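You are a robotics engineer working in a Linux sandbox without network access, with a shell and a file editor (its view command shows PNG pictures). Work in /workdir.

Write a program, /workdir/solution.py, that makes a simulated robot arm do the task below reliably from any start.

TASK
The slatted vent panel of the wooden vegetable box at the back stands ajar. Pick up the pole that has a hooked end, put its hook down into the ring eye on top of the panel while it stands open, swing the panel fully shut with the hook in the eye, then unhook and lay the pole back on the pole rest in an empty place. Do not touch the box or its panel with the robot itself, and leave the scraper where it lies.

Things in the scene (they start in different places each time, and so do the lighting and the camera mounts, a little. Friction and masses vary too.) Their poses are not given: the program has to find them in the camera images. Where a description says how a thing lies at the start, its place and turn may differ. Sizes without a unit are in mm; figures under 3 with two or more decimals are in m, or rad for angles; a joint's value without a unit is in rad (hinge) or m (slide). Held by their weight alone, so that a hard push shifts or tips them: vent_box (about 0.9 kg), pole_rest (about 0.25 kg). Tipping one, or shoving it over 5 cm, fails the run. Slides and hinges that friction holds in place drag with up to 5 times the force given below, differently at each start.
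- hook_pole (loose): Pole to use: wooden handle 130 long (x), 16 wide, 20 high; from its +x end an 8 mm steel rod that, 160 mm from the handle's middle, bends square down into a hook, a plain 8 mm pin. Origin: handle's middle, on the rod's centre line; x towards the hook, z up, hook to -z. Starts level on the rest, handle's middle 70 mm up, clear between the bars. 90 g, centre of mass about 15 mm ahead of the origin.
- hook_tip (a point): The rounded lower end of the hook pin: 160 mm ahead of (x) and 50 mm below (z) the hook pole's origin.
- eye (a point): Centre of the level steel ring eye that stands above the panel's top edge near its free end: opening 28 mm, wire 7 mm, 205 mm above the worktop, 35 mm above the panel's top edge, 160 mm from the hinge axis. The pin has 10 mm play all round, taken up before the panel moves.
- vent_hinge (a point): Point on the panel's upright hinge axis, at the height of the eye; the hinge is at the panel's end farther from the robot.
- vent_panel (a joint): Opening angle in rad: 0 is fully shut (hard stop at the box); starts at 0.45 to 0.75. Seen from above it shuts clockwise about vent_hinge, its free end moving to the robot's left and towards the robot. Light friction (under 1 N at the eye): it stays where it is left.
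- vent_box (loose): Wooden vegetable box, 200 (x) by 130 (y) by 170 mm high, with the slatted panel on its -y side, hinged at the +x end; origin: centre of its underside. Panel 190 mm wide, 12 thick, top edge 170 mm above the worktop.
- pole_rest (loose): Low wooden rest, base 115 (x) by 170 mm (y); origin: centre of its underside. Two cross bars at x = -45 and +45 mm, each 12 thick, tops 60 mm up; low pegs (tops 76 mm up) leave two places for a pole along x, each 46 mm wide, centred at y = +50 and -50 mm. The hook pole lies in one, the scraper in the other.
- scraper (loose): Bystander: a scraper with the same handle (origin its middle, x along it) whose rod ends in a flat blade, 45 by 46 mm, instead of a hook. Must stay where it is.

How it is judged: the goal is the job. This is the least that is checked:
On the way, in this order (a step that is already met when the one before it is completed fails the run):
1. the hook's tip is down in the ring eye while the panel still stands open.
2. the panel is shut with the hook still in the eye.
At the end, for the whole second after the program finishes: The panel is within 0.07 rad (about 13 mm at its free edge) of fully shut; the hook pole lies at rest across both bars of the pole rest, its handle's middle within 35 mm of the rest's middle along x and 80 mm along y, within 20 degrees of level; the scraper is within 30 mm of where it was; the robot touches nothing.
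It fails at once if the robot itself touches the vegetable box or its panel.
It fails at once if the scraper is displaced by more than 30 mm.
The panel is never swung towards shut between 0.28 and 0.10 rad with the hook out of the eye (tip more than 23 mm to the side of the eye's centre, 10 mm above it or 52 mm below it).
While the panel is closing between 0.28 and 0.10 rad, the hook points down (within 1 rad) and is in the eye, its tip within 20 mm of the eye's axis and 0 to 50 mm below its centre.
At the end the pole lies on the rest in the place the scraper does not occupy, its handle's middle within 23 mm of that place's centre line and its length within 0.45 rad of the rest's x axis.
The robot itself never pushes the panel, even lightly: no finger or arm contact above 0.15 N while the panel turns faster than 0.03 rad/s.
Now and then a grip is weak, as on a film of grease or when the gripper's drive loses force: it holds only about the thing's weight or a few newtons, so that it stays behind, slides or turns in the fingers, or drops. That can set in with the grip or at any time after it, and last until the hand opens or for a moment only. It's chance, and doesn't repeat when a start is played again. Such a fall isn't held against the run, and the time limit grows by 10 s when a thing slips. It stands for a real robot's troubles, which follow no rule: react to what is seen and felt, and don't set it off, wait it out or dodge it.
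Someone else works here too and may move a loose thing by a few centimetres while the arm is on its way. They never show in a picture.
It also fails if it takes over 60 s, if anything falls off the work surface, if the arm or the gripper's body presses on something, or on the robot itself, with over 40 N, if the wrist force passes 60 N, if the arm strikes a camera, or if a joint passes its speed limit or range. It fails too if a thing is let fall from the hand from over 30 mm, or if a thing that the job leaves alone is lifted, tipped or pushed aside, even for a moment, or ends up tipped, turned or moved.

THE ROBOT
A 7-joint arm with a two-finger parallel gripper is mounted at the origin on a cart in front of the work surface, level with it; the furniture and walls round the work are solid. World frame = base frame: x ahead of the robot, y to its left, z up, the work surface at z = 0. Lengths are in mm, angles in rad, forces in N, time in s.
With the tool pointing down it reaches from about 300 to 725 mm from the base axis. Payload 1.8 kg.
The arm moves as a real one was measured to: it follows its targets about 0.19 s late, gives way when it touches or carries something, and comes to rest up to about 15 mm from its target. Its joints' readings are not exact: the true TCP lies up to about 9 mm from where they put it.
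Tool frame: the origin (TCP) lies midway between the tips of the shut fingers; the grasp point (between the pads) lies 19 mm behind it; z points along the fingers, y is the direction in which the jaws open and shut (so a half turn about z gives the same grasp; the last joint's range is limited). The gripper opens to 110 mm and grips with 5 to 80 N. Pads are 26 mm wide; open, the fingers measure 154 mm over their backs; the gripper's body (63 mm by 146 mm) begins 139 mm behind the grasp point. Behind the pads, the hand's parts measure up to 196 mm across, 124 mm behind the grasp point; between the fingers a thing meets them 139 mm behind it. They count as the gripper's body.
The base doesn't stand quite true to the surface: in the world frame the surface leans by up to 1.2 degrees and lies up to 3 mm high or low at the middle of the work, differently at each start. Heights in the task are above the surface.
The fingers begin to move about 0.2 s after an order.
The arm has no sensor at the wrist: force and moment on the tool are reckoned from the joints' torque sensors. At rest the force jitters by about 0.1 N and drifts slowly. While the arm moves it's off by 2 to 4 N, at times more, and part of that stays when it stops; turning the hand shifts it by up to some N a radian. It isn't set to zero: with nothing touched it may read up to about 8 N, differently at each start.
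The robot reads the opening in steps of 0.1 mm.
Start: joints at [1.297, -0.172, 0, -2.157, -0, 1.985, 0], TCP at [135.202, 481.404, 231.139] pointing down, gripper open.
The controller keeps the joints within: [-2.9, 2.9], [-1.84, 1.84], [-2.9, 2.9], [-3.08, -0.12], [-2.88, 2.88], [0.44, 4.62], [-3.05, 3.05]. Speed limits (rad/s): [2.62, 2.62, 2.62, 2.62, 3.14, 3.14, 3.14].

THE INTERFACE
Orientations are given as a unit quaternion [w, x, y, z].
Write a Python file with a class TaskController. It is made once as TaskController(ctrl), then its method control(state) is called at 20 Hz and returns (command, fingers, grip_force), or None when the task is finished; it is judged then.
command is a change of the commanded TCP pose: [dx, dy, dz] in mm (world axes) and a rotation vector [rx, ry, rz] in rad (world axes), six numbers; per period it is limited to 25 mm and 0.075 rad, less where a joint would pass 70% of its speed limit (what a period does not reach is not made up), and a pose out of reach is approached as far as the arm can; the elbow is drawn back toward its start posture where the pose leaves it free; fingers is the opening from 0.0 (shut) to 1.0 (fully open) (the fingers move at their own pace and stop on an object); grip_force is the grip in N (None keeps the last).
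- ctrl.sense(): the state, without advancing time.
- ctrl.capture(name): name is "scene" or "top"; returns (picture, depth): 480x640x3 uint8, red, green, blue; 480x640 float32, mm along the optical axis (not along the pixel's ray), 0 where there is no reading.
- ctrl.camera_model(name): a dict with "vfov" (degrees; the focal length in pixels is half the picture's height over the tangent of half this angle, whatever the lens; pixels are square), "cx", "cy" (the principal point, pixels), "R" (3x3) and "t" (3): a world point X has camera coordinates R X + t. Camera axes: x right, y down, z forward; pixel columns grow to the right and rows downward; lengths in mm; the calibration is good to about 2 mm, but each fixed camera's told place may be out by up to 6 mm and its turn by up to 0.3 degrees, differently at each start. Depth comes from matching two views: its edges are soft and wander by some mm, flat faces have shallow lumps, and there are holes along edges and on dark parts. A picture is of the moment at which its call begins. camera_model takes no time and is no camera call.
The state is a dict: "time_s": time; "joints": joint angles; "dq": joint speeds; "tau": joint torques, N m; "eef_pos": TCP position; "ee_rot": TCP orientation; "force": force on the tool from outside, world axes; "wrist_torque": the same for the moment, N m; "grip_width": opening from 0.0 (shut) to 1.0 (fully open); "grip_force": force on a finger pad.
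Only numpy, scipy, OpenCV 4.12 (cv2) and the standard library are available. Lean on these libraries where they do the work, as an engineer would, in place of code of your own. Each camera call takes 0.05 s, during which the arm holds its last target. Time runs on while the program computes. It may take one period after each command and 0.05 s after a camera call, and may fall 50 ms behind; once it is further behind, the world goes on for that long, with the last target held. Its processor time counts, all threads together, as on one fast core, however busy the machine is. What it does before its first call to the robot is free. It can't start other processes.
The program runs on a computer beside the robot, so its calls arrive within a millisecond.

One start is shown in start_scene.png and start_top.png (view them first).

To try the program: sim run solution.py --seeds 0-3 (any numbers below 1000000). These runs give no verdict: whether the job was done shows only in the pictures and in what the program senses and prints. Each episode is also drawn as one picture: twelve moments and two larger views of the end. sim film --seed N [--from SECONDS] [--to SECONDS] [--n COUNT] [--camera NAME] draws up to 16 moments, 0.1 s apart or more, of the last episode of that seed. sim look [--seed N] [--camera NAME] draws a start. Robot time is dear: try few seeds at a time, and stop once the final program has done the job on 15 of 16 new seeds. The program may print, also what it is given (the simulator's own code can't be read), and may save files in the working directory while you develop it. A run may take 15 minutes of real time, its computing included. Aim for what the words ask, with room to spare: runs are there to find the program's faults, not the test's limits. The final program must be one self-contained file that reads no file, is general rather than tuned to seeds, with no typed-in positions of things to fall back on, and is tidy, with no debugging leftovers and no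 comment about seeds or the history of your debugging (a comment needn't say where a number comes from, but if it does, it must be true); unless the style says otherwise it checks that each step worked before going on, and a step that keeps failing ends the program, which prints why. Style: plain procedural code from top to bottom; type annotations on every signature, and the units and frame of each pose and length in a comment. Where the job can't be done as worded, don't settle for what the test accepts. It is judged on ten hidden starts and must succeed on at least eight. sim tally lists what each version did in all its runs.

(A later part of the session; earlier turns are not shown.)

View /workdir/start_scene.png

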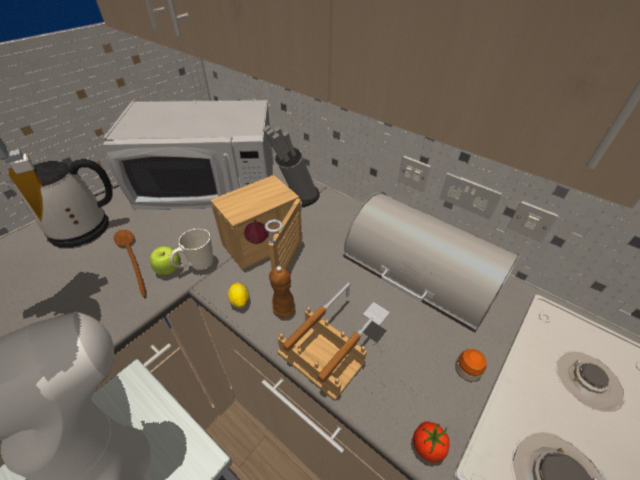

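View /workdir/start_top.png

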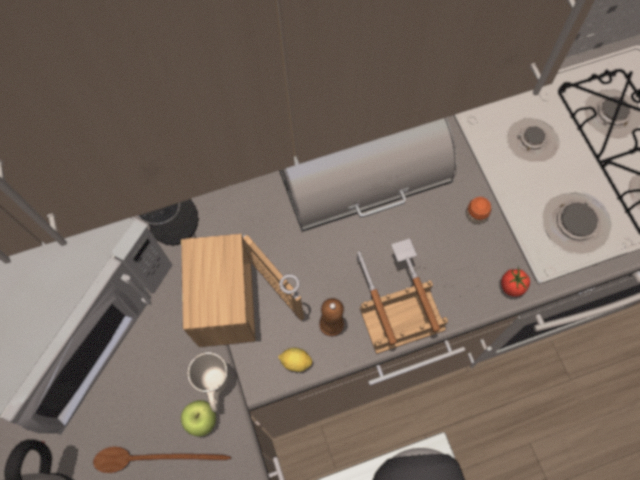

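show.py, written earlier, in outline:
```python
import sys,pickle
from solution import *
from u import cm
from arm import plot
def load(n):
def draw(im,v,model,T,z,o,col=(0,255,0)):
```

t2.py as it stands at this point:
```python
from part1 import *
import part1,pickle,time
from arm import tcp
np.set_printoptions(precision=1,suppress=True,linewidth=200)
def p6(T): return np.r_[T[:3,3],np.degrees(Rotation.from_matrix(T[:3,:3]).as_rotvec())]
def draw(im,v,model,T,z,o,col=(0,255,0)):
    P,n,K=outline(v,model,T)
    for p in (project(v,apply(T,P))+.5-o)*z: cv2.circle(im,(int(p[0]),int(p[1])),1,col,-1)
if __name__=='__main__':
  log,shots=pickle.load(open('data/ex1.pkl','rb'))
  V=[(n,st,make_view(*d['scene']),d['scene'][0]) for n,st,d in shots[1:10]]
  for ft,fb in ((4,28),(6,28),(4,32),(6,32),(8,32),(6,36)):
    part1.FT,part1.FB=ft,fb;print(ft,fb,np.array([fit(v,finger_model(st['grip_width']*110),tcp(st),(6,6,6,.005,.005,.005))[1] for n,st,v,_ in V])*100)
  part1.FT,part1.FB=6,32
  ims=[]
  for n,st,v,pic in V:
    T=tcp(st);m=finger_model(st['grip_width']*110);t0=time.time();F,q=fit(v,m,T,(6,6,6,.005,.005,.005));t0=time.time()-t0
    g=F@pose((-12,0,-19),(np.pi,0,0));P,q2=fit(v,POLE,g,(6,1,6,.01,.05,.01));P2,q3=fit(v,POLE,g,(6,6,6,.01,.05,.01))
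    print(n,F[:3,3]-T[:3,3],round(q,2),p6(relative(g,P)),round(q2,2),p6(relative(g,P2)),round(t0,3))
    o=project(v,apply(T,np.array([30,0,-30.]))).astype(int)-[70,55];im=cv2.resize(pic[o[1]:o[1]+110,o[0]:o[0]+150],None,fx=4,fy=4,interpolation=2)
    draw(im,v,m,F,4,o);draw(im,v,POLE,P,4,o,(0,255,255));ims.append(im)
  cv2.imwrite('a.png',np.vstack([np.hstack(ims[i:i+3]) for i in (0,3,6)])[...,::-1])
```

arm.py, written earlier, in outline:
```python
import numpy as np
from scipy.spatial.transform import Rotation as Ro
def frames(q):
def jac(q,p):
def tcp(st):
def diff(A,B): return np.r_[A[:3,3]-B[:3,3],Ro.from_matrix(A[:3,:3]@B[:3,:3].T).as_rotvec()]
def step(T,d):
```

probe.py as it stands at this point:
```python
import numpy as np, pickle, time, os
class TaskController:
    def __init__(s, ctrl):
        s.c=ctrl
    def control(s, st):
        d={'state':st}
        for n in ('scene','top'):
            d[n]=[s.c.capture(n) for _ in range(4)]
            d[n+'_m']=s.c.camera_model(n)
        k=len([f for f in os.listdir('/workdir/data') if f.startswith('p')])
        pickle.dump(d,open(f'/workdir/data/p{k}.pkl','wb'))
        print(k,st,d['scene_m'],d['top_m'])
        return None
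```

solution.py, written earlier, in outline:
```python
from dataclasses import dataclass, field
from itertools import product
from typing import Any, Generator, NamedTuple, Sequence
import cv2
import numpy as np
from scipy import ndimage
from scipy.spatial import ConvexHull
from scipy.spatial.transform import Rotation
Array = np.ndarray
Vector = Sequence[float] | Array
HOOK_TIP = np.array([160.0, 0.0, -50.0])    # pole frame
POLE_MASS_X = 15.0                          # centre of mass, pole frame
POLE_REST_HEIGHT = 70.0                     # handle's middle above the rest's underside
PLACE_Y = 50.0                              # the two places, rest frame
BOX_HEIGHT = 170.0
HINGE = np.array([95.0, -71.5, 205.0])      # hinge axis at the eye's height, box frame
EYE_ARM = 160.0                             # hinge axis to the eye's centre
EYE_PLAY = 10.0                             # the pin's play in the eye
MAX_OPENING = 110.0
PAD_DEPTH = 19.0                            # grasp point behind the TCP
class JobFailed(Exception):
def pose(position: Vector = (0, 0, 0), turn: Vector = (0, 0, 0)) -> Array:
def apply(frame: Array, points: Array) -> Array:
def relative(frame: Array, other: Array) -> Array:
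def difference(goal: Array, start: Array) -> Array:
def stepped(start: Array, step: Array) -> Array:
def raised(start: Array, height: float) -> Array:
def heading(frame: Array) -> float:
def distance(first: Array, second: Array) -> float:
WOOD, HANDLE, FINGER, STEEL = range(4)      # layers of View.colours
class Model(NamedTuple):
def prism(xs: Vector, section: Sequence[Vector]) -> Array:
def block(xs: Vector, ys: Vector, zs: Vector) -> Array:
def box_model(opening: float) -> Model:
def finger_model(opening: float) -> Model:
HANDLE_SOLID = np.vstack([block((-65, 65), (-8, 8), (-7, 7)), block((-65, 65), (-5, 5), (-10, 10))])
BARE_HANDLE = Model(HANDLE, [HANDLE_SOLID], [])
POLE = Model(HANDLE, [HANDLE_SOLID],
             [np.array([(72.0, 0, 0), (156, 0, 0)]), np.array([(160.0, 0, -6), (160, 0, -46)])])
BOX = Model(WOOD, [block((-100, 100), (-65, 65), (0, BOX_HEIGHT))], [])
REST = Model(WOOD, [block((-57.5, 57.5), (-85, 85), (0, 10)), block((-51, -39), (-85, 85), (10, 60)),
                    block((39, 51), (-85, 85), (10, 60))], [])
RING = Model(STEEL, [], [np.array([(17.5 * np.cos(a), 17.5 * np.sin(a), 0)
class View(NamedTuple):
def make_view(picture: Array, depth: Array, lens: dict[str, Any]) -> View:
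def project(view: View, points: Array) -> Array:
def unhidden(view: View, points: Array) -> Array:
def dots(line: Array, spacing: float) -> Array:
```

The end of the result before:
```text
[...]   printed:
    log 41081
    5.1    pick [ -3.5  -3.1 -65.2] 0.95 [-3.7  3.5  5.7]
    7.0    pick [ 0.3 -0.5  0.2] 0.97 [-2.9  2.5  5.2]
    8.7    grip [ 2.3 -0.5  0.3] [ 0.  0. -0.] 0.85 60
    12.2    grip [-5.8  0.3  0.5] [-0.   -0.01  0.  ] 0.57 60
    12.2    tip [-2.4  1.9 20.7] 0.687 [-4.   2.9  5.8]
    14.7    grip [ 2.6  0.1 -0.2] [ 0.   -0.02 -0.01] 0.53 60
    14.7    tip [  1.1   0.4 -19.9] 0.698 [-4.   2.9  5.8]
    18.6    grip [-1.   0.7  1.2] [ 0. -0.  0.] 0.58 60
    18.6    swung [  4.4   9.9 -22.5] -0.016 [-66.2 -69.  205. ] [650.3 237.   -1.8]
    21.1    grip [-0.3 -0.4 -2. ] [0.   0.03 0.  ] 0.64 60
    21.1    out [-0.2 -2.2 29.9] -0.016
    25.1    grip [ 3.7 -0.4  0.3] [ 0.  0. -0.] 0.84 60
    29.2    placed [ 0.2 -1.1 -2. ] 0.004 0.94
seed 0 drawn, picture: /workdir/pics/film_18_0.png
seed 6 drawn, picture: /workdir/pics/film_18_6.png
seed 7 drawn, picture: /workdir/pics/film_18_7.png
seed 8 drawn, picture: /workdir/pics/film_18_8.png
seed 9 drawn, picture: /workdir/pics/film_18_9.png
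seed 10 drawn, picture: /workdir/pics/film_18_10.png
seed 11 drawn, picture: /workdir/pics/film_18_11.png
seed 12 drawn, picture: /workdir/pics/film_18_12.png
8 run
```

```bash
cd /workdir; cat > t7.py <<'E'
from show import *
import solution
from t2 import p6
from types import SimpleNamespace
solution.print=lambda *a:None
def replay(n,pick=(),verbose=True):
    log,S=load(n);t=survey(S[0][2]);T=read_tcp(S[0][0]);r=Robot(None,S[0][0],[T]*3,T,T);ims=[];out=[]
    for i,(st,pic,v) in enumerate(S):
        if i==0: continue
        r.state=st;solution.look=lambda robot:v;look_at_hand(r)
        if st['grip_force']>1:
            if r.held is None: r.held=pose((-15,0,-22),(np.pi,0,0))
            check_grip(r,v)
            if st['eef_pos'][1]>-80 and st['eef_pos'][2]>150:
                track_panel(v,t);tip=tip_in_eye_frame(r,t);out.append(np.r_[r.held[:3,3],t.opening*160,tip,relative(t.worktop,t.box)[:3,3],heading(t.box)*160])
                if verbose: print(n,i,st['time_s'].__round__(1),r.offset,out[-1])
                if i in pick:
                    o=project(v,apply(hand(r),np.array([90,0,-10.]))).astype(int)-[95,60];sl=np.s_[o[1]:o[1]+120,o[0]:o[0]+180];z=5
                    im=cv2.resize(pic[sl][...,::-1],None,fx=z,fy=z,interpolation=2)
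                    draw(im,v,POLE,hand(r)@r.held,z,o);draw(im,v,RING,t.eye,z,o,(0,0,255));draw(im,v,box_model(t.opening),t.box,z,o,(255,0,0));draw(im,v,finger_model(st['grip_width']*110),hand(r),z,o,(255,255,0))
                    ims.append(np.hstack([im,cv2.resize(cm(v.colours[...,3],-.9,.5)[sl],None,fx=z,fy=z,interpolation=0)]))
    return ims,np.array(out)
if __name__=='__main__':
    ims=[]
    for a in sys.argv[1:]:
        n,p=a.split(':');ims+=replay(n,[int(x) for x in p.split(',') if x])[0]
    if ims: cv2.imwrite('a.png',np.vstack(ims))
E
python3 t7.py 39460:7,9 41081:7; python3 -c "
from show import *
trace(load(39460)[0],'c.png')"
```

View /workdir/a.png

View /workdir/c.png

```text
39460 5 12.3 [-7.1  3.7  5.1] [-17.2  -1.7 -21.4 100.7   0.9   6.   20.1 618.9 140.7   0.8 -35.8]
39460 6 13.6 [-7.3  3.8  5. ] [-16.3  -1.7 -21.4 100.3   0.4  -1.   21.8 619.  140.9   0.4 -35.2]
39460 7 15.6 [-7.7  2.8  5.5] [-16.5  -2.5 -14.6  98.8  -2.3  -1.6 -27.4 618.4 140.3   0.6 -34.4]
39460 8 17.9 [-9.   1.9  4.3] [-16.   -2.5 -15.7   2.4   1.3   9.9 -20.2 619.1 139.5   0.4 -35.2]
39460 9 19.9 [-8.3  3.3  6.9] [-17.1  -1.8 -14.   -5.6   0.1   0.4  26.3 617.4 136.    0.6 -27.9]
41081 5 12.2 [-4.3  2.7  6.9] [-18.2  -0.4 -21.4 110.1  -1.5   2.4  19.4 652.  238.5  -2.2 -33.3]
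41081 6 14.7 [-4.3  2.7  6.9] [-16.7  -0.2 -20.4 111.3   1.3   0.8 -20.2 652.3 239.   -2.2 -34.2]
41081 7 18.6 [-4.3  2.7  6.9] [-19.    0.2 -17.5  -2.3   4.5   9.5 -21.2 650.4 237.1  -1.6 -37.4]
41081 8 21.1 [-6.4  0.4  4.4] [-19.   -0.3 -22.   -2.5  -0.7  -3.   30.6 650.5 237.2  -1.8 -37.5]
```

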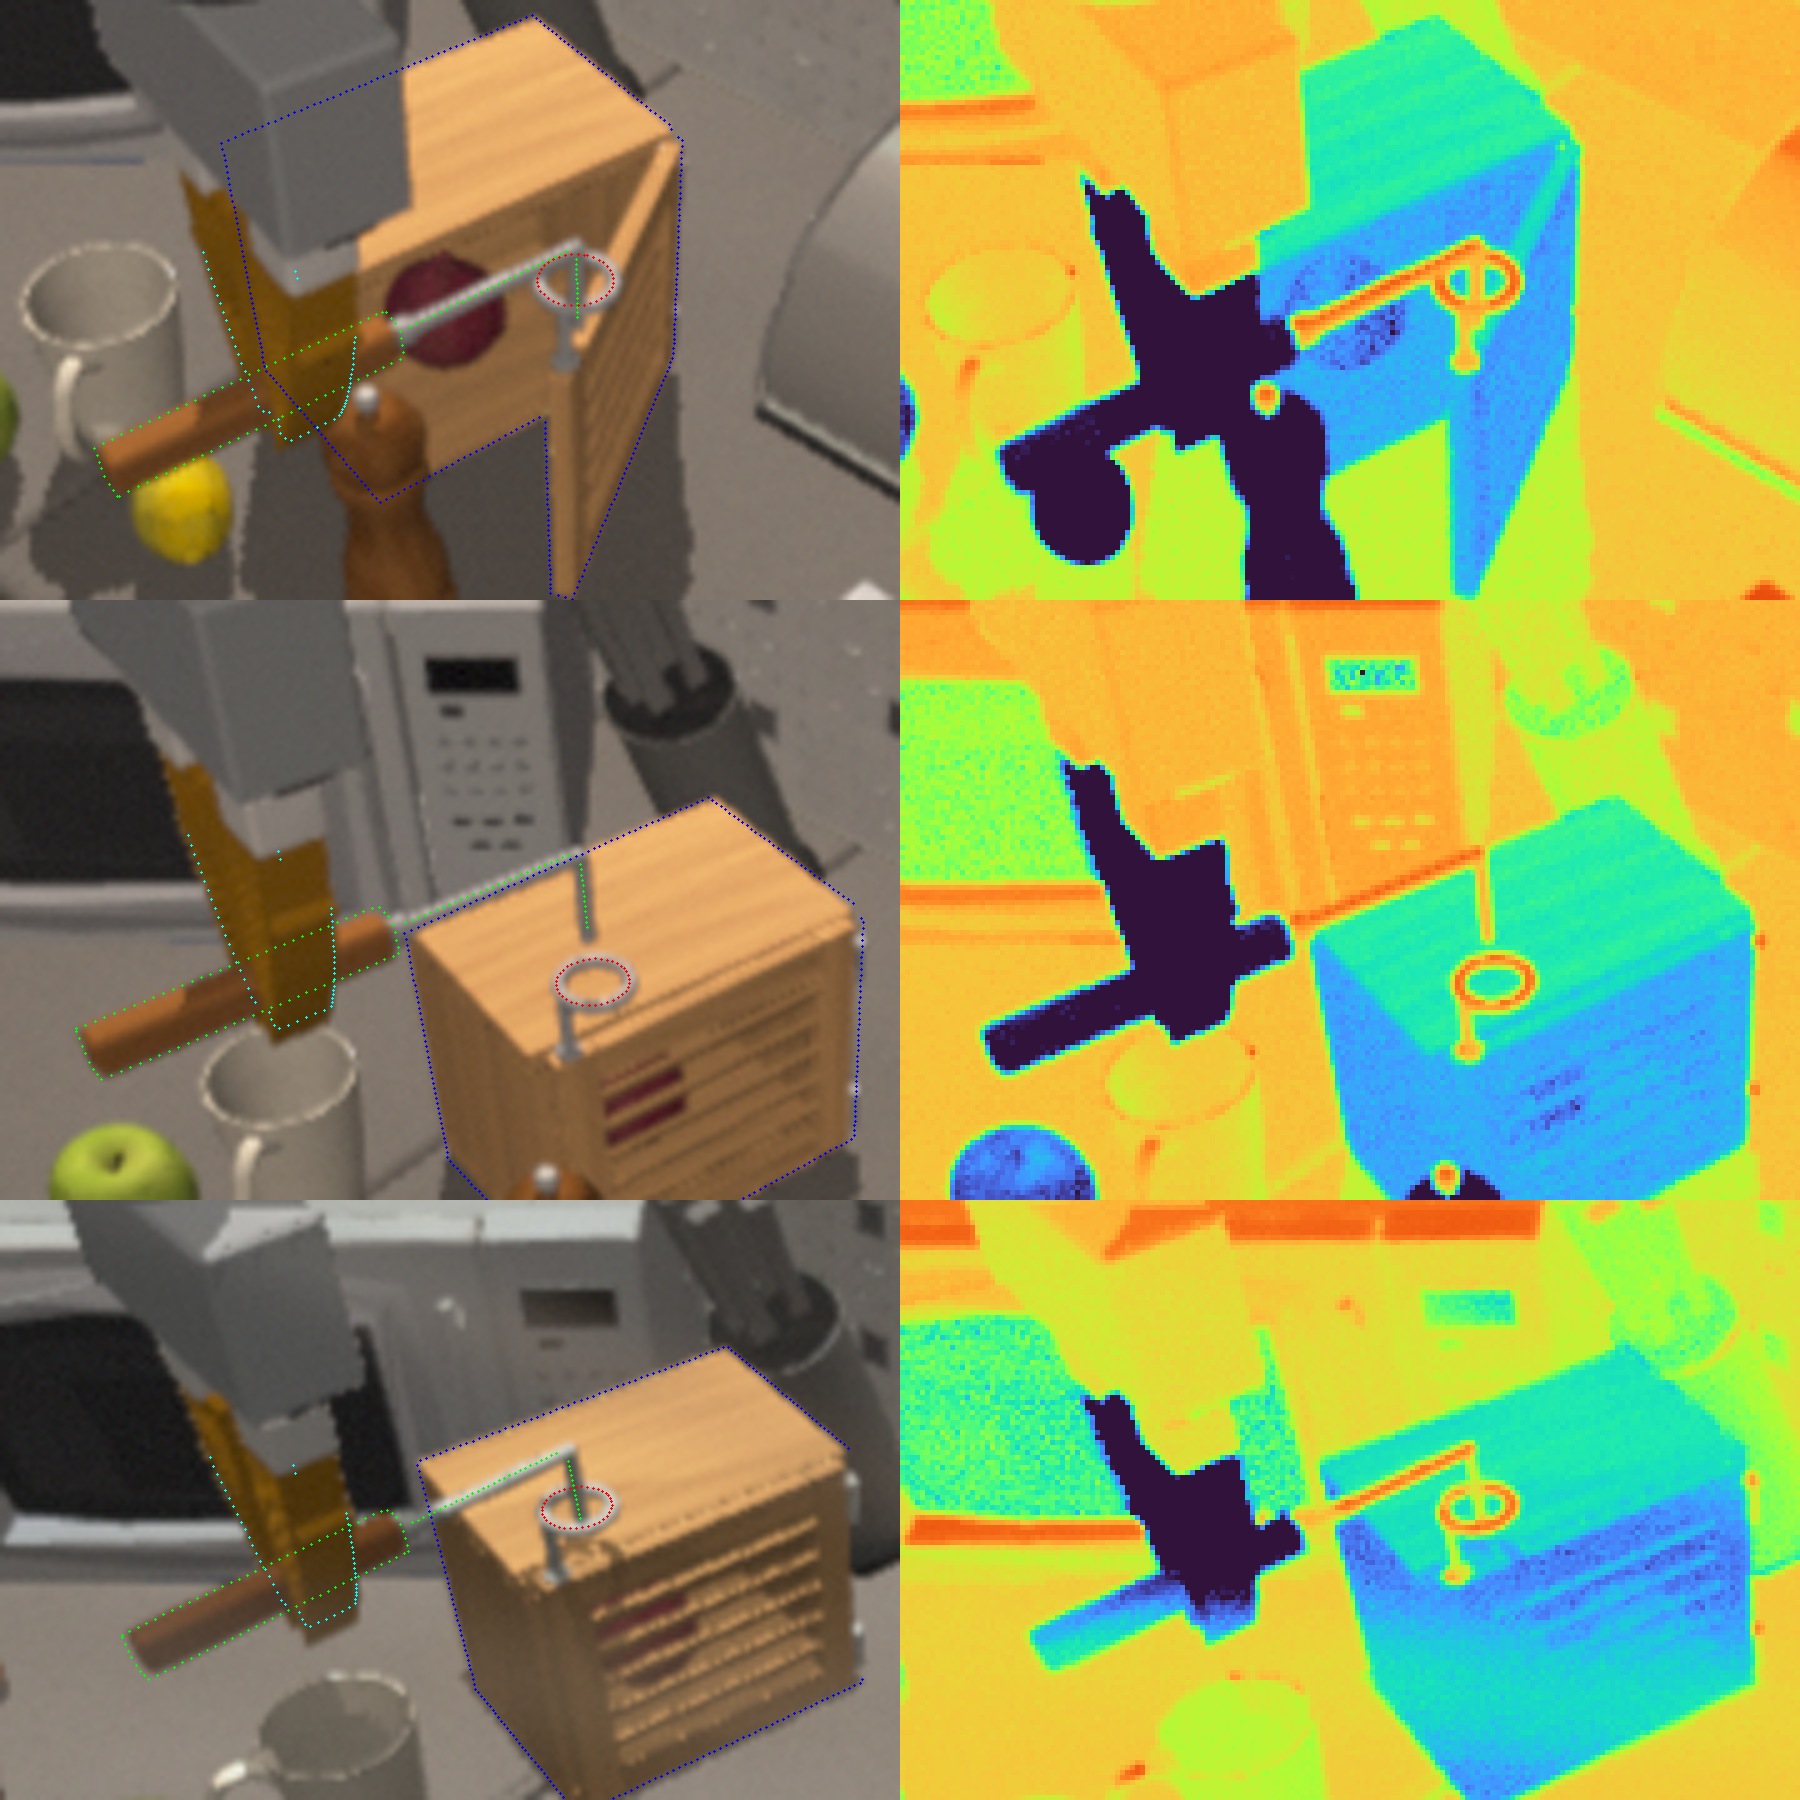

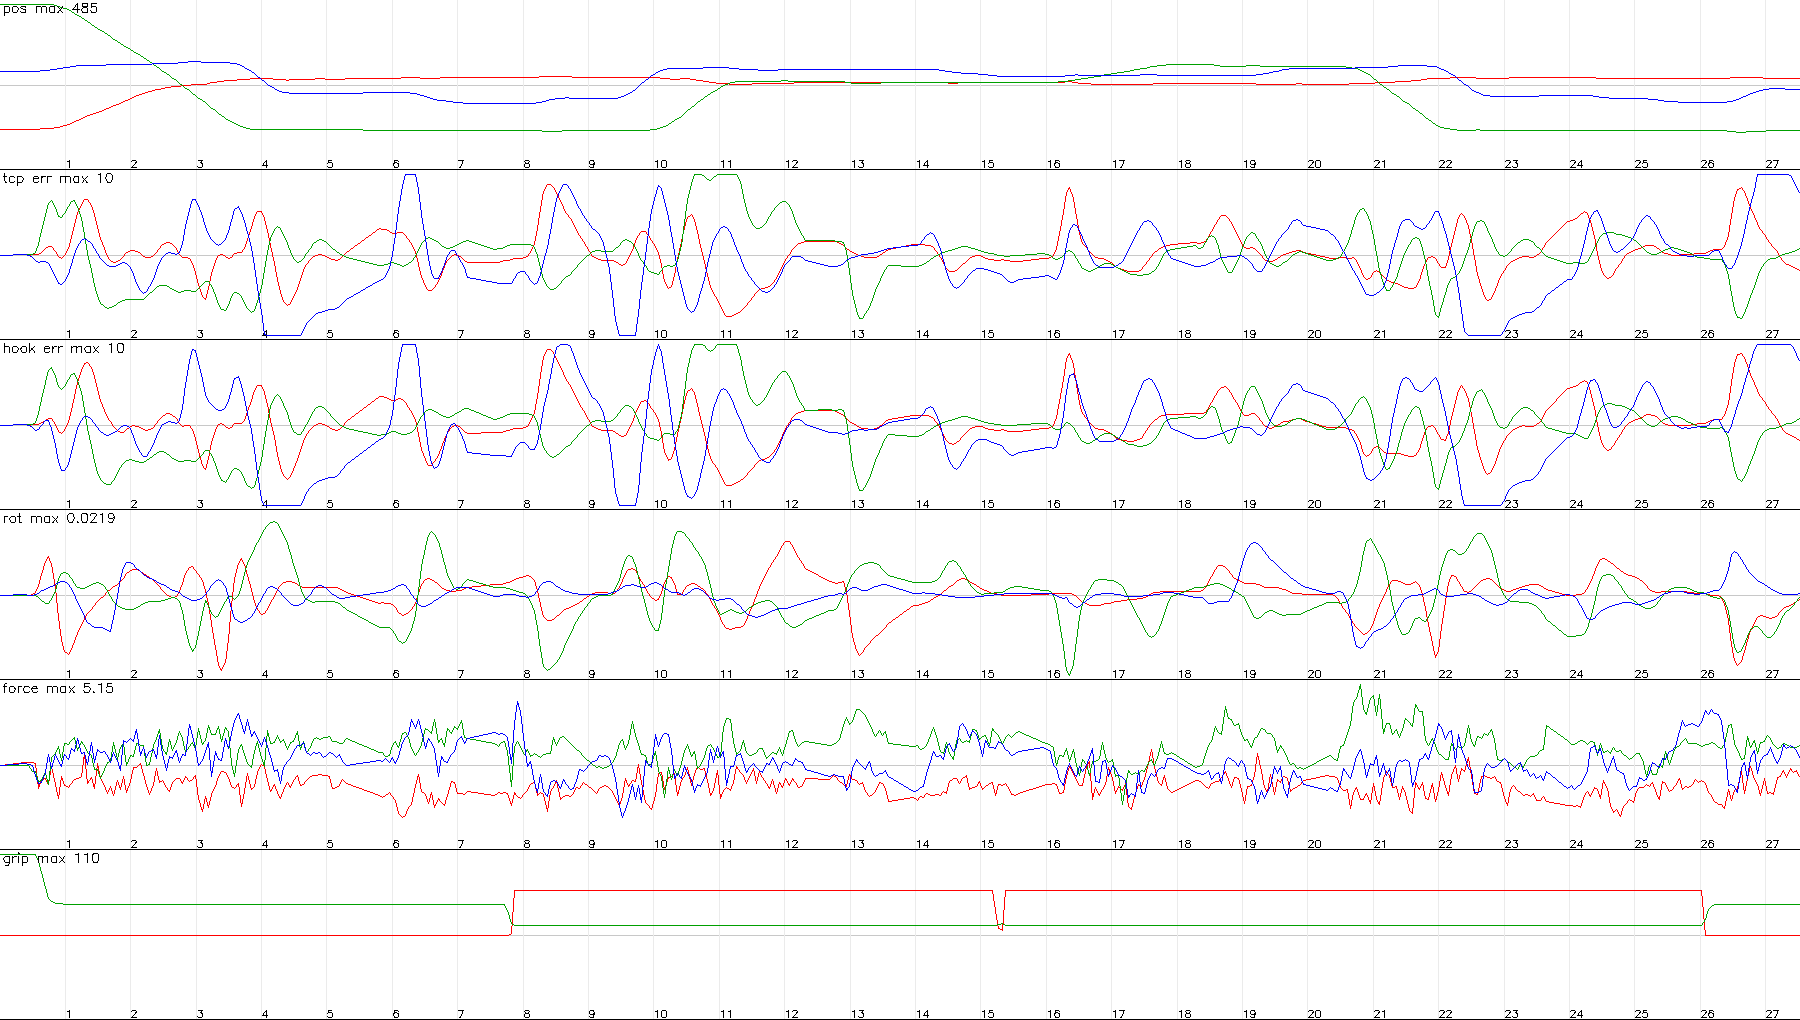

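```bash
cd /workdir; cat > ident3.py <<'E'
from arm import *
import pickle,glob
from scipy.optimize import least_squares
np.set_printoptions(precision=3,suppress=True,linewidth=200)
TOOL=np.eye(4);TOOL[2,3]=348.3
X=[]
for f in sorted(glob.glob('data/r*.pkl')):
    log,_=pickle.load(open(f,'rb'));t=np.array([l[0]['time_s'] for l in log]);Q=np.array([l[0]['joints'] for l in log])
    for i in range(6,len(log)-3):
        if t[i+2]-t[i-4]>.301: continue
        st=log[i][0];T=tcp(st);J=jac(Q[i],T[:3,3]);v=(Q[i+1]-Q[i-1])/.1;a=(Q[i+2]-2*Q[i]+Q[i-2])/.01
        e=np.array([diff(log[i-k][3],T) for k in (1,2,3)])
        X.append((J,v,a,e,Q[i],st['grip_force']>1))
J,V,A,E,Q,H=map(np.array,zip(*X));J[:,:3]/=1000;E[...,:3]/=1000
Jf=J.copy();Z=np.array([frames(q)[-1][:3,2] for q in Q])
pl=[1,3,5];ok=(abs(V[:,pl])>.015).all(1);print(ok.sum(),len(ok))
J,V,A,E,Q,Z=J[ok],V[ok],A[ok],E[ok],Q[ok],Z[ok]
def model(p):
    kq,dq,f,g,m=p[:35].reshape(5,7);kx,kr,dx,dr,L,w,mx=p[35:]
    Jp=J.copy();Jp[:,:3]-=np.cross(J[:,3:].transpose(0,2,1),Z[:,None]*L).transpose(0,2,1)
    G=lambda a,b:np.einsum('nki,k,nkj->nij',Jp,np.r_[[a]*3,[b]*3],Jp)
    tau=np.einsum('nij,nj->ni',np.diag(dq)+G(dx,dr),V)+f*np.tanh(V/.008)+g+np.einsum('nij,nj->ni',np.diag(m)+G(mx,0),A)
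    return np.einsum('nij,nj->ni',J,np.linalg.solve(np.diag(kq)+G(kx,kr),tau[...,None])[...,0])-(E[:,0]*(1-w)+E[:,2]*w)
p0=np.r_[40,30,50,25,35,25,10,4,6,5,5,3,2,1,[.6]*7,[0]*7,[.1]*7,750,15,37,2,.24,.3,3]
sc=np.r_[p0[:14]*.3,[.5]*7,[.5]*7,[.2]*7,300,8,20,2,.1,.5,3]
W=np.r_[[1000]*3,[200]*3]
print((model(p0)*W).std(0))
r=least_squares(lambda p:np.r_[(model(p)*W).ravel(),(p-p0)/sc*3],p0,x_scale=sc,loss='soft_l1',max_nfev=30)
print(r.x[:35].reshape(5,7),r.x[35:]);print((model(r.x)*W).std(0));np.save('data/p3.npy',r.x)
E
python3 ident3.py
```

```bash
cd /workdir; cat > t8.py <<'E'
from show import *
import glob
V=[]
for f in sorted(glob.glob('data/r*.pkl')):
    log,S=load(f[6:-4])
    for st,pic,v in S[1:]:
        C=v.cloud[ndimage.binary_erosion(v.colours[...,FINGER]>0,iterations=2)];V.append((st,v,C[np.linalg.norm(C-st['eef_pos'],axis=1)<120],f))
def mdl(p,w):
    sec=[(p[4],0),(p[0],0),(p[1],-20),(p[2],-45),(p[3],-70),(p[4],-70)]
    return Model(FINGER,[np.array([(sx*(p[5]+(p[6]-p[5])*z/-70),s*(w/2+y),z) for y,z in sec for sx in(-1,1)]) for s in(-1,1)],[],cut=-70)
p=np.array([6.5,17.5,27,34.5,.5,12,12]);D=(6,6,6,.005,.005,.005)
for rnd in range(6):
    F=[fit(v,mdl(p,st['grip_width']*110),read_tcp(st),D) for st,v,C,f in V]
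    q=np.array([f[1] for f in F]);eye=np.array([st['eef_pos'][2]>150 for st,*_ in V]);off=np.array([f[0][:3,3]-a[0]['eef_pos'] for f,a in zip(F,V)])
    print(p,q[eye].mean().round(2),q[~eye].mean().round(2),off[eye].mean(0),off[~eye].mean(0))
    # linearised shape update: sensitivities of matched points
    HH=np.eye(7)*.01;bb=np.zeros(7)
    for (st,v,C,_),(T,qq) in zip(V,F):
        if qq<.5: continue
        m=mdl(p,st['grip_width']*110);P,n,K=outline(v,m,T);sh=unhidden(v,apply(T,P));P,n=P[sh],n[sh];J,e,w=edge_equations(v,m,T,4)
        def basis(P):
            z=-P[:,2];B=np.array([np.interp(z,[0,20,45,70],r) for r in np.eye(4)]).T;y=abs(P[:,1])-st['grip_width']*55
            fr=np.clip((y-p[4])/(B@p[:4]-p[4]),0,1);o=np.zeros((len(P),3,7))
            o[:,1,:4]=B*(fr*np.sign(P[:,1]))[:,None];o[:,1,4]=(1-fr)*np.sign(P[:,1]);sx=np.clip(P[:,0]/12,-1,1);o[:,0,5]=sx*(1-z/70);o[:,0,6]=sx*z/70;return o
        Js=np.einsum('ni,nij->nj',J[:,:3],basis(P));w=w*np.where(P[:,2]>-.5,4,1)
        J2,e2,w2=depth_equations(m,T,C);L=apply(np.linalg.inv(T),C)
        g=np.min([(L@ConvexHull(s).equations[:,:3].T+ConvexHull(s).equations[:,3]).max(1) for s in m.solids],0);L=L[(abs(g)<15)&(L[:,2]>-60)]
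        Js=np.r_[Js,np.einsum('ni,nij->nj',J2[:,:3],basis(L))];Jp=np.r_[J,J2][:,:3];e=np.r_[e,e2];w=np.r_[w,w2]/(1+(e/1.5)**2)
        Pj=np.linalg.solve(Jp.T*w@Jp,Jp.T*w);Js=Js-Jp@(Pj@Js);e=e-Jp@(Pj@e);HH+=Js.T*w@Js;bb+=Js.T*w@e
    p=p+np.linalg.solve(HH,bb)
E
python3 t8.py
```

```text
1769 4199
[ 6.337 13.997 13.766  1.72   1.932  2.96 ]
[[15.519 33.157 33.284 23.852 34.177 11.052  3.045]
 [ 3.043  6.853  5.33   5.222  2.303  0.465  0.36 ]
 [ 0.334  0.597  0.202  0.46   0.798  0.36   0.114]
 [ 0.119 -0.767 -0.324 -0.21  -0.079 -0.054  0.031]
 [-0.156  0.749 -0.139  0.23  -0.057  0.022 -0.005]] [172.032   6.369   8.104   0.696   0.254   0.834   1.63 ]
[1.554 1.684 1.433 0.966 0.607 0.827]
```

```text
[ 6.5 17.5 27.  34.5  0.5 12.  12. ] 0.67 0.87 [-3.5  4.9  5.8] [-2.5  5.6  4.7]
[ 4.8 16.1 26.5 34.4  0.4 11.6 11.3] 0.72 0.87 [-4.1  4.6  4.6] [-3.   5.5  3. ]
[ 2.9 14.8 25.7 33.6  0.5 11.6 11.2] 0.74 0.89 [-4.3  4.2  3.3] [-3.1  5.5  1. ]
[ 2.5 14.6 25.6 33.4  0.4 11.6 11.1] 0.75 0.89 [-4.3  4.2  3. ] [-3.2  5.5  0.6]
[ 2.2 14.4 25.5 33.2  0.4 11.5 11.1] 0.75 0.89 [-4.4  4.1  2.9] [-3.2  5.5  0.3]
[ 2.3 14.4 25.5 33.2  0.4 11.5 11.1] 0.75 0.89 [-4.4  4.1  2.9] [-3.2  5.5  0.3]
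```

```bash
cd /workdir; cat > tune2.py <<'E'
from arm import *
import solution as S
from solution import pose,difference,stepped,Robot,move,raised
S.print=lambda *a:None
np.set_printoptions(precision=1,suppress=True,linewidth=200)
TOOL=np.eye(4);TOOL[2,3]=348.3
p=np.load('data/p3.npy');kq,dq,fr,g,m=p[:35].reshape(5,7);kx,kr,dx,dr,L,w,mx=p[35:]
def KD(q):
    F=frames(q)[-1];J=jac(q,F[:3,3]+F[:3,2]*(348.3-L*1000));J[:3]/=1000
    G=lambda a,b:J.T@np.diag([a]*3+[b]*3)@J
    return np.diag(kq)+G(kx,kr),np.diag(dq)+G(dx,dr),np.diag(np.maximum(m,.01))+G(mx,0)
class Sim:
    def __init__(s,q,fs=1): s.q=np.array(q);s.qc=s.q.copy();s.v=np.zeros(7);s.C=s.T();s.buf=[s.q.copy()]*8;s.fs=fs
    def T(s): return frames(s.q)[-1]@TOOL
    def st(s): T=s.T();return dict(joints=s.q,eef_pos=T[:3,3],ee_rot=Ro.from_matrix(T[:3,:3]).as_quat(scalar_first=True),force=np.zeros(3),grip_width=.2)
    def go(s,d):
        s.C=step(s.C,d);old=s.qc
        for i in range(2):
            T=frames(s.qc)[-1]@TOOL;J=jac(s.qc,T[:3,3]);Jp=np.linalg.pinv(J);s.qc=s.qc+Jp@diff(s.C,T)+(i==0)*.04*(np.eye(7)-Jp@J)@(-s.qc*[0,0,1,0,0,0,0])
        K,D,M=KD(s.q);A=M/.01+D
        for i in range(5):
            s.buf.append(old+(s.qc-old)*(i+1)/5);u=s.buf.pop(0);b=M@s.v/.01+K@(u-s.q)-g
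            for _ in range(6):
                for j in range(7):
                    r=b[j]-A[j]@s.v+A[j,j]*s.v[j];s.v[j]=np.sign(r)*max(abs(r)-fr[j]*s.fs,0)/A[j,j]
            s.q=s.q+s.v*.01
def mkservo(mode,ff,kp,ki,al,vff=0,ramp=.002):
    def servo(robot,aim):
        sl=S.jacobian(robot.state);js=np.linalg.pinv(sl)@difference(aim,robot.aims[-1]);robot.lean=np.clip(robot.lean+js/ramp,-1,1)
        robot.aims=robot.aims[1:]+[aim];tr=al*difference(robot.aims[0],robot.due);robot.due=stepped(robot.due,tr);e=difference(robot.due,S.read_tcp(robot.state))
        late=tr[:3]*(tr[:3]@e[:3])/(tr[:3]@tr[:3]+.5)*(not vff);robot.trim+=ki*(e-np.r_[late,0,0,0])
        K,D,M=KD(robot.state['joints'])
        lead=ff*robot.lean*S.FRICTION_LEAD if mode==0 else np.linalg.solve(K,ff*fr*robot.lean+vff*D@js/.05)-vff*.15*js/.05
        d=difference(stepped(aim,robot.trim+kp*e+sl@lead),robot.target);d/=max(1,*(np.linalg.norm(d.reshape(2,3),axis=1)/S.STEP_LIMITS));robot.target=stepped(robot.target,d);yield d
    return servo
def run(fs=1):
    s=Sim([-.052,.035,-.441,-2.23,-.013,2.241,-.585],fs);T=s.T();r=Robot(None,s.st(),[T]*3,T,T);out=[];tt=[];fe=[]
    P=lambda *p:pose(p)@pose(turn=(np.pi,0,0))
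    for w,sp,tol in (([P(460,-250,110)],70,2.5),([P(460,-250,45)],70,2.5),([P(460,-250,75)],70,6),([P(460,-250,270),P(400,50,270),P(400,50,255)],300,2.5),([P(403,45,255)],70,2.5),([P(403,45,213)],35,4),([P(397,53,213),P(380,100,213),P(375,150,213)],70,2.5),([P(375,140,213)],70,4),([P(375,140,255)],70,6),([P(375,140,270),P(460,-250,270),P(460,-250,90)],300,6),([P(460,-250,65)],70,4),([P(460,-250,45)],35,3)):
        a=r.aims[-1];pts=[];h=np.array([145,0,31,1])*(w[-1][2,3]>200 and 1 or np.array([0,0,0,1]))
        for d in move(r,w,sp,tol): s.go(d);r.state=s.st();pts.append((s.T()@h)[:3])
        for _ in range(8): s.go(np.zeros(6))
        r.state=s.st();W=np.array([(x@h)[:3] for x in [a]+w]);line=np.vstack([np.linspace(x,y,200) for x,y in zip(W,W[1:])])
        out.append(np.linalg.norm(np.array(pts)[:,None]-line,axis=2).min(1).max());tt.append(len(pts)*.05);fe.append(np.linalg.norm((s.T()@h)[:3]-W[-1]))
    return np.array(out),round(sum(tt),1),np.mean(fe).round(1)
if __name__=='__main__':
  for cfg in ((0,1,.4,.15,.27),(0,1.4,.4,.15,.27),(1,1,.4,.15,.27),(1,.8,.4,.15,.27),(1,1,.4,.15,.3,1),(1,.8,.4,.15,.3,1),(1,.8,.4,.1,.3,1),(1,.8,.6,.15,.3,1),(1,1,.4,.1,.3,1)):
    S.servo=mkservo(*cfg);print(cfg,*run())
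E
python3 tune2.py
```

```text
(0, 1, 0.4, 0.15, 0.27) [ 5.5  5.6 11.4 18.7  9.9 12.7  6.4  5.2  4.3 18.7  3.9  2.6] 20.1 2.8
(0, 1.4, 0.4, 0.15, 0.27) [ 6.3  7.6 15.5 21.5 13.3 16.1  7.  13.5 13.9 22.3  3.8  3.2] 22.1 3.1
(1, 1, 0.4, 0.15, 0.27) [ 4.8  3.2  7.4 18.4 14.5 10.   4.5 12.9  6.8 21.1  5.5  4.8] 21.5 3.0
(1, 0.8, 0.4, 0.15, 0.27) [ 4.4  2.7  4.4 16.7 11.5  9.8  2.9  5.9  1.9 17.6  6.3  5.8] 18.9 2.2
(1, 1, 0.4, 0.15, 0.3, 1) [ 4.3  5.1  7.3  7.8 11.6  4.   5.7 13.3  8.7 10.5  9.1  4.9] 21.5 3.3
(1, 0.8, 0.4, 0.15, 0.3, 1) [ 4.4  5.1  8.   7.2  9.6  5.3  4.9  7.8  6.2 10.4  9.1  4.8] 20.2 3.3
(1, 0.8, 0.4, 0.1, 0.3, 1) [ 4.1  5.4  7.4  7.2  9.9  3.2  4.6  8.2  6.1 11.3  8.2  3.4] 22.4 3.3
(1, 0.8, 0.6, 0.15, 0.3, 1) [ 4.7  6.8  5.8 13.2 10.6  6.5  4.4  7.2  3.7 11.3 10.   7.7] 20.6 2.9
(1, 1, 0.4, 0.1, 0.3, 1) [ 4.1  5.6  7.1  7.1 12.   4.4  4.6 10.1  4.1 11.8  8.   3.4] 22.8 3.5
```

```bash
cd /workdir; cat > tune3.py <<'E'
import os;os.environ['OPENBLAS_NUM_THREADS']='1'
from tune2 import *
from multiprocessing import Pool
W=np.array([.3,1,1,.2,.5,1.5,1,1,1,.2,.5,1])
def ev(cfg):
    S.servo=mkservo(*cfg);R=[run(f) for f in (.8,1,1.25)];d=np.mean([r[0] for r in R],0);t=np.mean([r[1] for r in R]);fe=np.mean([r[2] for r in R])
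    return np.sqrt((W*d*d).sum()/W.sum())+.3*t+fe,cfg,d,t,fe
rng=np.random.default_rng(0)
C=[(int(rng.random()<.6),*np.round([rng.uniform(.2,.9),rng.uniform(0,.7),rng.uniform(.06,.2),rng.uniform(.25,.36)],2).tolist(),0,float(rng.choice([.002,.005,.01]))) for _ in range(150)]
C=[c if c[0]==0 or i%2 else c[:5]+(1,c[6]) for i,c in enumerate(C)]+[(0,1,.4,.15,.27,0,.002)]
with Pool(4) as p: R=p.map(ev,C)
print(R[-1]);R.sort(key=lambda r:r[0])
for k in ((0,0),(1,0),(1,1)):
    for r in [r for r in R if (r[1][0],r[1][5])==k][:5]: print('%.1f'%r[0],r[1],r[2],'%.1f %.1f'%r[3:])
E
time python3 tune3.py
```

```text
(np.float64(17.447720412746108), (0, 1, 0.4, 0.15, 0.27, 0, 0.002), array([ 5.4,  5.5, 11.5, 19.4,  9.7, 12.3,  6.9,  4.9,  4.7, 18.7,  4.5,  2.5]), np.float64(20.066666666666666), np.float64(2.6999999999999997))
12.8 (0, 0.32, 0.41, 0.19, 0.33, 0, 0.01) [ 4.   3.3  7.2 15.1  2.8  5.1  4.1  3.4  2.7 13.3  5.   2.7] 18.1 2.2
13.1 (0, 0.49, 0.43, 0.16, 0.31, 0, 0.01) [ 3.7  3.5  8.3 15.7  3.2  2.8  4.6  2.9  2.8 13.6  3.8  2.5] 18.3 2.5
13.4 (0, 0.29, 0.36, 0.12, 0.34, 0, 0.002) [ 3.8  3.2  7.9 14.3  4.2  2.3  4.   2.8  4.2 16.1  6.   2.8] 19.0 2.4
13.5 (0, 0.26, 0.64, 0.17, 0.27, 0, 0.002) [ 4.2  3.4  8.  17.9  3.1  3.2  3.8  3.2  4.2 15.8  6.5  5.3] 18.1 2.3
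13.6 (0, 0.25, 0.55, 0.13, 0.26, 0, 0.005) [ 3.7  3.2  8.3 17.3  3.8  3.1  3.6  2.7  6.1 16.7  6.6  4.1] 18.4 2.2
12.5 (1, 0.29, 0.2, 0.14, 0.31, 0, 0.01) [ 3.3  2.8  5.9 15.   4.8  4.   4.1  2.7  4.  14.   4.4  2.5] 18.5 2.1
12.6 (1, 0.5, 0.21, 0.2, 0.29, 0, 0.01) [ 4.1  2.7  5.  15.2  4.2  2.   4.9  3.3  3.4 13.1  6.8  1.5] 19.1 2.1
12.6 (1, 0.32, 0.47, 0.11, 0.29, 0, 0.01) [ 3.6  2.5  5.2 16.2  4.1  3.2  3.6  2.7  4.3 15.3  6.4  2.7] 18.6 2.1
12.7 (1, 0.31, 0.47, 0.1, 0.33, 0, 0.005) [ 3.7  2.6  5.7 16.5  4.2  3.   3.6  2.8  3.8 15.4  6.   2.3] 18.3 2.2
12.7 (1, 0.37, 0.51, 0.13, 0.3, 0, 0.002) [ 3.9  2.8  5.1 16.6  5.   2.7  3.5  3.7  2.6 16.7  6.2  3.7] 18.0 2.2
12.9 (1, 0.52, 0.56, 0.09, 0.26, 1, 0.005) [ 3.8  4.7  6.8 12.5  5.5  2.5  3.1  3.7  2.8 11.5  6.8  2.7] 18.2 2.6
13.6 (1, 0.28, 0.47, 0.06, 0.27, 1, 0.01) [ 3.2  4.3  7.   9.7  5.7  2.6  3.9  2.9  3.6 12.2  5.3  2.1] 19.8 3.0
14.1 (1, 0.49, 0.38, 0.08, 0.29, 1, 0.002) [ 3.6  5.   7.1  9.7  6.6  2.9  3.8  4.1  3.8 11.5  6.5  2.6] 20.4 2.9
14.3 (1, 0.56, 0.55, 0.07, 0.31, 1, 0.002) [ 4.   5.7  6.6 10.8  6.4  3.1  3.8  4.5  3.  11.6  7.4  3.1] 20.5 3.0
14.3 (1, 0.72, 0.56, 0.14, 0.26, 1, 0.005) [ 4.2  5.5  7.7 11.7  5.7  3.1  4.2  5.3  6.6 11.9  8.8  4.8] 18.1 2.9

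real	2m28.540s
user	9m11.846s
sys	0m0.597s
```

```bash
cd /workdir; python3 - <<'E'
s=open('tune3.py').read()
a=s.index("C=[(int");b=s.index("with Pool")
s=s[:a]+"C=[(0,ff,kp,ki,.31,0,.01) for ff in (0,.45) for kp in (.3,.5,.7) for ki in (.12,.16,.2,.25)]\n"+s[b:]
s=s[:s.index("print(R[-1])")]+"for r in R: print('%.1f'%r[0],r[1],r[2],'%.1f %.1f'%r[3:])\n"
open('tune4.py','w').write(s)
E
python3 tune4.py
```

```text
13.2 (0, 0, 0.3, 0.12, 0.31, 0, 0.01) [ 3.1  3.1  8.  15.6  4.2  3.2  4.7  3.   4.3 16.3  5.1  2.4] 18.6 2.2
13.1 (0, 0, 0.3, 0.16, 0.31, 0, 0.01) [ 3.4  3.3  7.9 15.3  3.9  3.2  4.9  2.9  3.5 15.8  5.1  4.2] 18.5 2.1
13.5 (0, 0, 0.3, 0.2, 0.31, 0, 0.01) [ 3.7  3.1  8.  15.6  4.8  3.7  5.   3.   4.2 15.5  5.1  4.1] 18.7 2.3
14.3 (0, 0, 0.3, 0.25, 0.31, 0, 0.01) [ 4.3  3.7  7.  16.1  7.9  5.1  5.1  3.5  3.9 15.2  6.5  1.7] 18.7 2.8
13.0 (0, 0, 0.5, 0.12, 0.31, 0, 0.01) [ 3.5  3.1  7.4 16.3  3.9  3.1  4.5  2.4  5.5 16.2  5.6  2.4] 18.4 2.0
13.1 (0, 0, 0.5, 0.16, 0.31, 0, 0.01) [ 3.7  3.2  7.1 16.3  3.4  3.   4.6  2.8  4.5 15.6  5.7  5. ] 18.3 2.1
13.1 (0, 0, 0.5, 0.2, 0.31, 0, 0.01) [ 4.   3.   6.6 16.8  3.8  3.9  4.7  2.9  3.8 15.2  6.   4.6] 18.0 2.2
14.0 (0, 0, 0.5, 0.25, 0.31, 0, 0.01) [ 4.6  4.   6.  18.1  5.4  4.   4.6  3.3  3.8 14.8  7.1  4. ] 18.4 2.8
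13.0 (0, 0, 0.7, 0.12, 0.31, 0, 0.01) [ 3.8  3.3  7.3 16.8  4.3  2.5  4.3  2.7  5.3 16.   6.4  3. ] 18.3 2.1
12.8 (0, 0, 0.7, 0.16, 0.31, 0, 0.01) [ 4.1  3.4  6.8 17.   3.7  2.6  4.4  3.   3.6 15.6  6.7  5.4] 17.8 2.0
13.1 (0, 0, 0.7, 0.2, 0.31, 0, 0.01) [ 4.4  3.8  6.2 17.4  5.2  2.7  4.5  3.4  4.  15.3  6.3  5.5] 17.9 2.2
16.4 (0, 0, 0.7, 0.25, 0.31, 0, 0.01) [ 4.9  5.8  6.4 19.1  5.2  5.1  5.5  3.5  4.4 15.2  9.7  7.5] 18.2 4.2
13.3 (0, 0.45, 0.3, 0.12, 0.31, 0, 0.01) [ 3.2  3.5  8.6 14.5  4.1  2.9  4.1  2.7  3.9 13.8  4.6  2.5] 19.3 2.4
13.2 (0, 0.45, 0.3, 0.16, 0.31, 0, 0.01) [ 3.5  3.5  8.2 14.4  3.6  4.7  4.3  3.2  3.2 13.5  5.   2.2] 18.4 2.4
13.8 (0, 0.45, 0.3, 0.2, 0.31, 0, 0.01) [ 3.8  3.6  8.2 14.2  5.5  4.3  5.6  3.5  4.  13.5  6.6  2.5] 19.0 2.5
14.8 (0, 0.45, 0.3, 0.25, 0.31, 0, 0.01) [ 4.3  5.1  8.  14.9  7.6  3.5  5.6  4.3  3.2 13.1  8.3  2. ] 18.7 3.3
13.7 (0, 0.45, 0.5, 0.12, 0.31, 0, 0.01) [ 3.6  3.5  8.4 16.3  3.8  2.8  4.1  2.9  3.5 14.3  6.7  4. ] 19.3 2.5
13.3 (0, 0.45, 0.5, 0.16, 0.31, 0, 0.01) [ 3.9  3.4  8.1 16.7  3.   3.   4.3  3.1  3.2 14.   5.7  4. ] 18.4 2.4
13.3 (0, 0.45, 0.5, 0.2, 0.31, 0, 0.01) [ 4.2  4.   7.9 16.8  2.6  4.5  4.5  3.4  4.  13.8  5.9  2.5] 18.4 2.3
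14.8 (0, 0.45, 0.5, 0.25, 0.31, 0, 0.01) [ 4.7  5.   7.6 17.6  5.2  5.4  5.5  4.2  4.1 13.5  9.6  2.8] 18.8 2.9
13.8 (0, 0.45, 0.7, 0.12, 0.31, 0, 0.01) [ 3.9  3.8  8.3 17.7  3.9  3.2  3.8  3.2  3.8 14.7  7.2  4.2] 18.9 2.5
13.5 (0, 0.45, 0.7, 0.16, 0.31, 0, 0.01) [ 4.1  3.6  8.  18.3  3.6  2.4  3.9  3.6  4.  14.3  5.7  3.8] 18.3 2.5
14.1 (0, 0.45, 0.7, 0.2, 0.31, 0, 0.01) [ 4.4  4.3  7.4 19.4  4.1  2.6  4.1  3.5  4.3 14.   7.9  3.7] 18.2 2.9
16.2 (0, 0.45, 0.7, 0.25, 0.31, 0, 0.01) [ 4.9  6.3  8.3 20.2  3.9  5.9  5.3  4.6  4.4 14.   7.9  5.7] 19.1 3.7
```

```bash
cd /workdir; cat > probe.py <<'E'
import numpy as np, pickle
class TaskController:
    def __init__(s, ctrl): s.c=ctrl
    def control(s, st):
        m=s.c.camera_model('scene');k='%d'%abs(m['t'][0]*100)
        pickle.dump((*s.c.capture('scene'),m),open(f'/workdir/data/s{k}.pkl','wb'));print('id',k)
E
sim run probe.py --seeds 13-42 | grep -E "id " | tr -d '\n'; echo
cat > t9.py <<'E'
from show import *
import glob
from t2 import p6
pics=[]
for f in sorted(glob.glob('data/s*.pkl')):
    d=pickle.load(open(f,'rb'));v=make_view(*d)
    try: t=survey(v)
    except JobFailed as e: print(f,e);pics.append(d[0]);continue
    P=apply(np.linalg.inv(t.worktop),v.cloud);mill=(v.colours[...,HANDLE]>0)&(P[...,2]>100)&(P[...,2]<200)&(P[...,0]>330)&(P[...,0]<650)&(P[...,1]<60)&(P[...,1]>-250)
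    Q=v.cloud[ndimage.binary_erosion(mill)];Qr=apply(np.linalg.inv(t.rest),Q)
    cab=P[(P[...,0]>590)&(P[...,0]<625)&(P[...,2]>350)&(abs(P[...,1]+150)<200)]
    print(f[6:-4],'box',p6(t.box)[[0,1,5]],'%.2f'%t.opening,t.eye[:2,3],'rest',p6(t.rest)[[0,1,5]],'pole',p6(relative(t.rest,t.pole))[[0,1,5]],sorted(blade_points(v,h) for h in find_handles(v,t.worktop)),'mill',np.median(Qr[:,0]).round(),np.percentile(Qr[:,1],2).round(),Qr[:,2].max().round(),'cab',np.percentile(cab[:,2],.5).round(),'q %.2f %.2f'%(fit(v,REST,t.rest,(2,2,1,0,0,.01))[1],fit(v,POLE,t.pole,(2,2,1,0,0,.01))[1]))
if pics: cv2.imwrite('a.png',np.hstack(pics[:3])[...,::-1])
E
python3 t9.py
```

```text
    id 41226    id 40266    id 40386    id 41121    id 40438    id 39874    id 41199    id 39906    id 40837    id 39392    id 41357    id 39814    id 40756    id 38423    id 40568    id 38512    id 41297    id 41415    id 41099    id 41848    id 39044    id 42181    id 39681    id 40512    id 41253    id 39363    id 40385    id 40162    id 41097    id 41239
38423 box [657.5 204.2  -1.6] 0.69 [624.1  32.7] rest [ 448.6 -125.8    1.4] pole [  4.5 -48.9   0.1] [0, 26] mill -9.0 131.0 153.0 cab 484.0 q 0.87 0.88
38512 box [540.6 230.6   2. ] 0.69 [518.1  56.1] rest [ 417.7 -157.3   -1.9] pole [ -2.9 -49.4   0.4] [0, 29] mill 24.0 128.0 154.0 cab 487.0 q 0.90 0.89
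39044 box [658.7 203.5  -3.8] 0.66 [619.3  37.7] rest [ 443.9 -267.5    0.5] pole [ -1.4 -49.5   0.2] [0, 32] mill 1.0 215.0 152.0 cab 485.0 q 0.89 0.88
39363 box [561.  142.1  -4.5] 0.72 [517.8 -29.6] rest [ 434.7 -289.9    0.6] pole [ 1.9 51.7  0.2] [0, 43] mill -18.0 203.0 154.0 cab 486.0 q 0.89 0.89
39392 box [643.9 129.5  -3.1] 0.59 [599.4 -26.9] rest [ 445.  -291.3  -10.4] pole [  2.2 -49.    0.4] [0, 36] mill -33.0 295.0 154.0 cab 483.0 q 0.91 0.86
39681 box [567.8 153.4  -9.9] 0.55 [499.1   6.5] rest [ 438.4 -170.5    5.2] pole [-1.9 52.   0.3] [1, 34] mill -19.0 123.0 155.0 cab 484.0 q 0.84 0.89
39814 box [556.1 117.2  -5.5] 0.62 [503.1 -46.3] rest [ 447.4 -258.4    5.4] pole [ 8.4 51.3  0.2] [0, 44] mill -28.0 204.0 155.0 cab 484.0 q 0.90 0.84
39874 box [672.1 197.8   2.9] 0.49 [628.8  47.7] rest [ 461.2 -161.5   -6.2] pole [  2.2 -49.   -0.1] [0, 32] mill 27.0 153.0 153.0 cab 489.0 q 0.89 0.89
39906 box [584.6 211.1  -2.2] 0.67 [545.1  43.8] rest [ 431.3 -165.4    0.7] pole [  7.  -49.1   0. ] [0, 25] mill 2.0 122.0 154.0 cab 480.0 q 0.84 0.87
40162 box [670.5 184.5  -2.6] 0.46 [617.9  44.6] rest [ 446.2 -186.2   -8.8] pole [  5.9 -49.5   0.3] [0, 28] mill 34.0 167.0 154.0 cab 480.0 q 0.88 0.84
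40266 box [648.  239.9  -3.1] 0.45 [589.1 102.2] rest [ 452.4 -293.    -3. ] pole [ 0.5 50.7  0.2] [0, 50] mill 3.0 293.0 153.0 cab 484.0 q 0.88 0.89
Traceback (most recent call last):
  File "/workdir/t9.py", line 12, in <module>
    print(f[6:-4],'box',p6(t.box)[[0,1,5]],'%.2f'%t.opening,t.eye[:2,3],'rest',p6(t.rest)[[0,1,5]],'pole',p6(relative(t.rest,t.pole))[[0,1,5]],sorted(blade_points(v,h) for h in find_handles(v,t.worktop)),'mill',np.median(Qr[:,0]).round(),np.percentile(Qr[:,1],2).round(),Qr[:,2].max().round(),'cab',np.percentile(cab[:,2],.5).round(),'q %.2f %.2f'%(fit(v,REST,t.rest,(2,2,1,0,0,.01))[1],fit(v,POLE,t.pole,(2,2,1,0,0,.01))[1]))
                                                                                                                                                                                                                                                                                                           ~~~~~~~~~~~~~^^^^^^^^^^^^^
IndexError: index -1 is out of bounds for axis 0 with size 0
```

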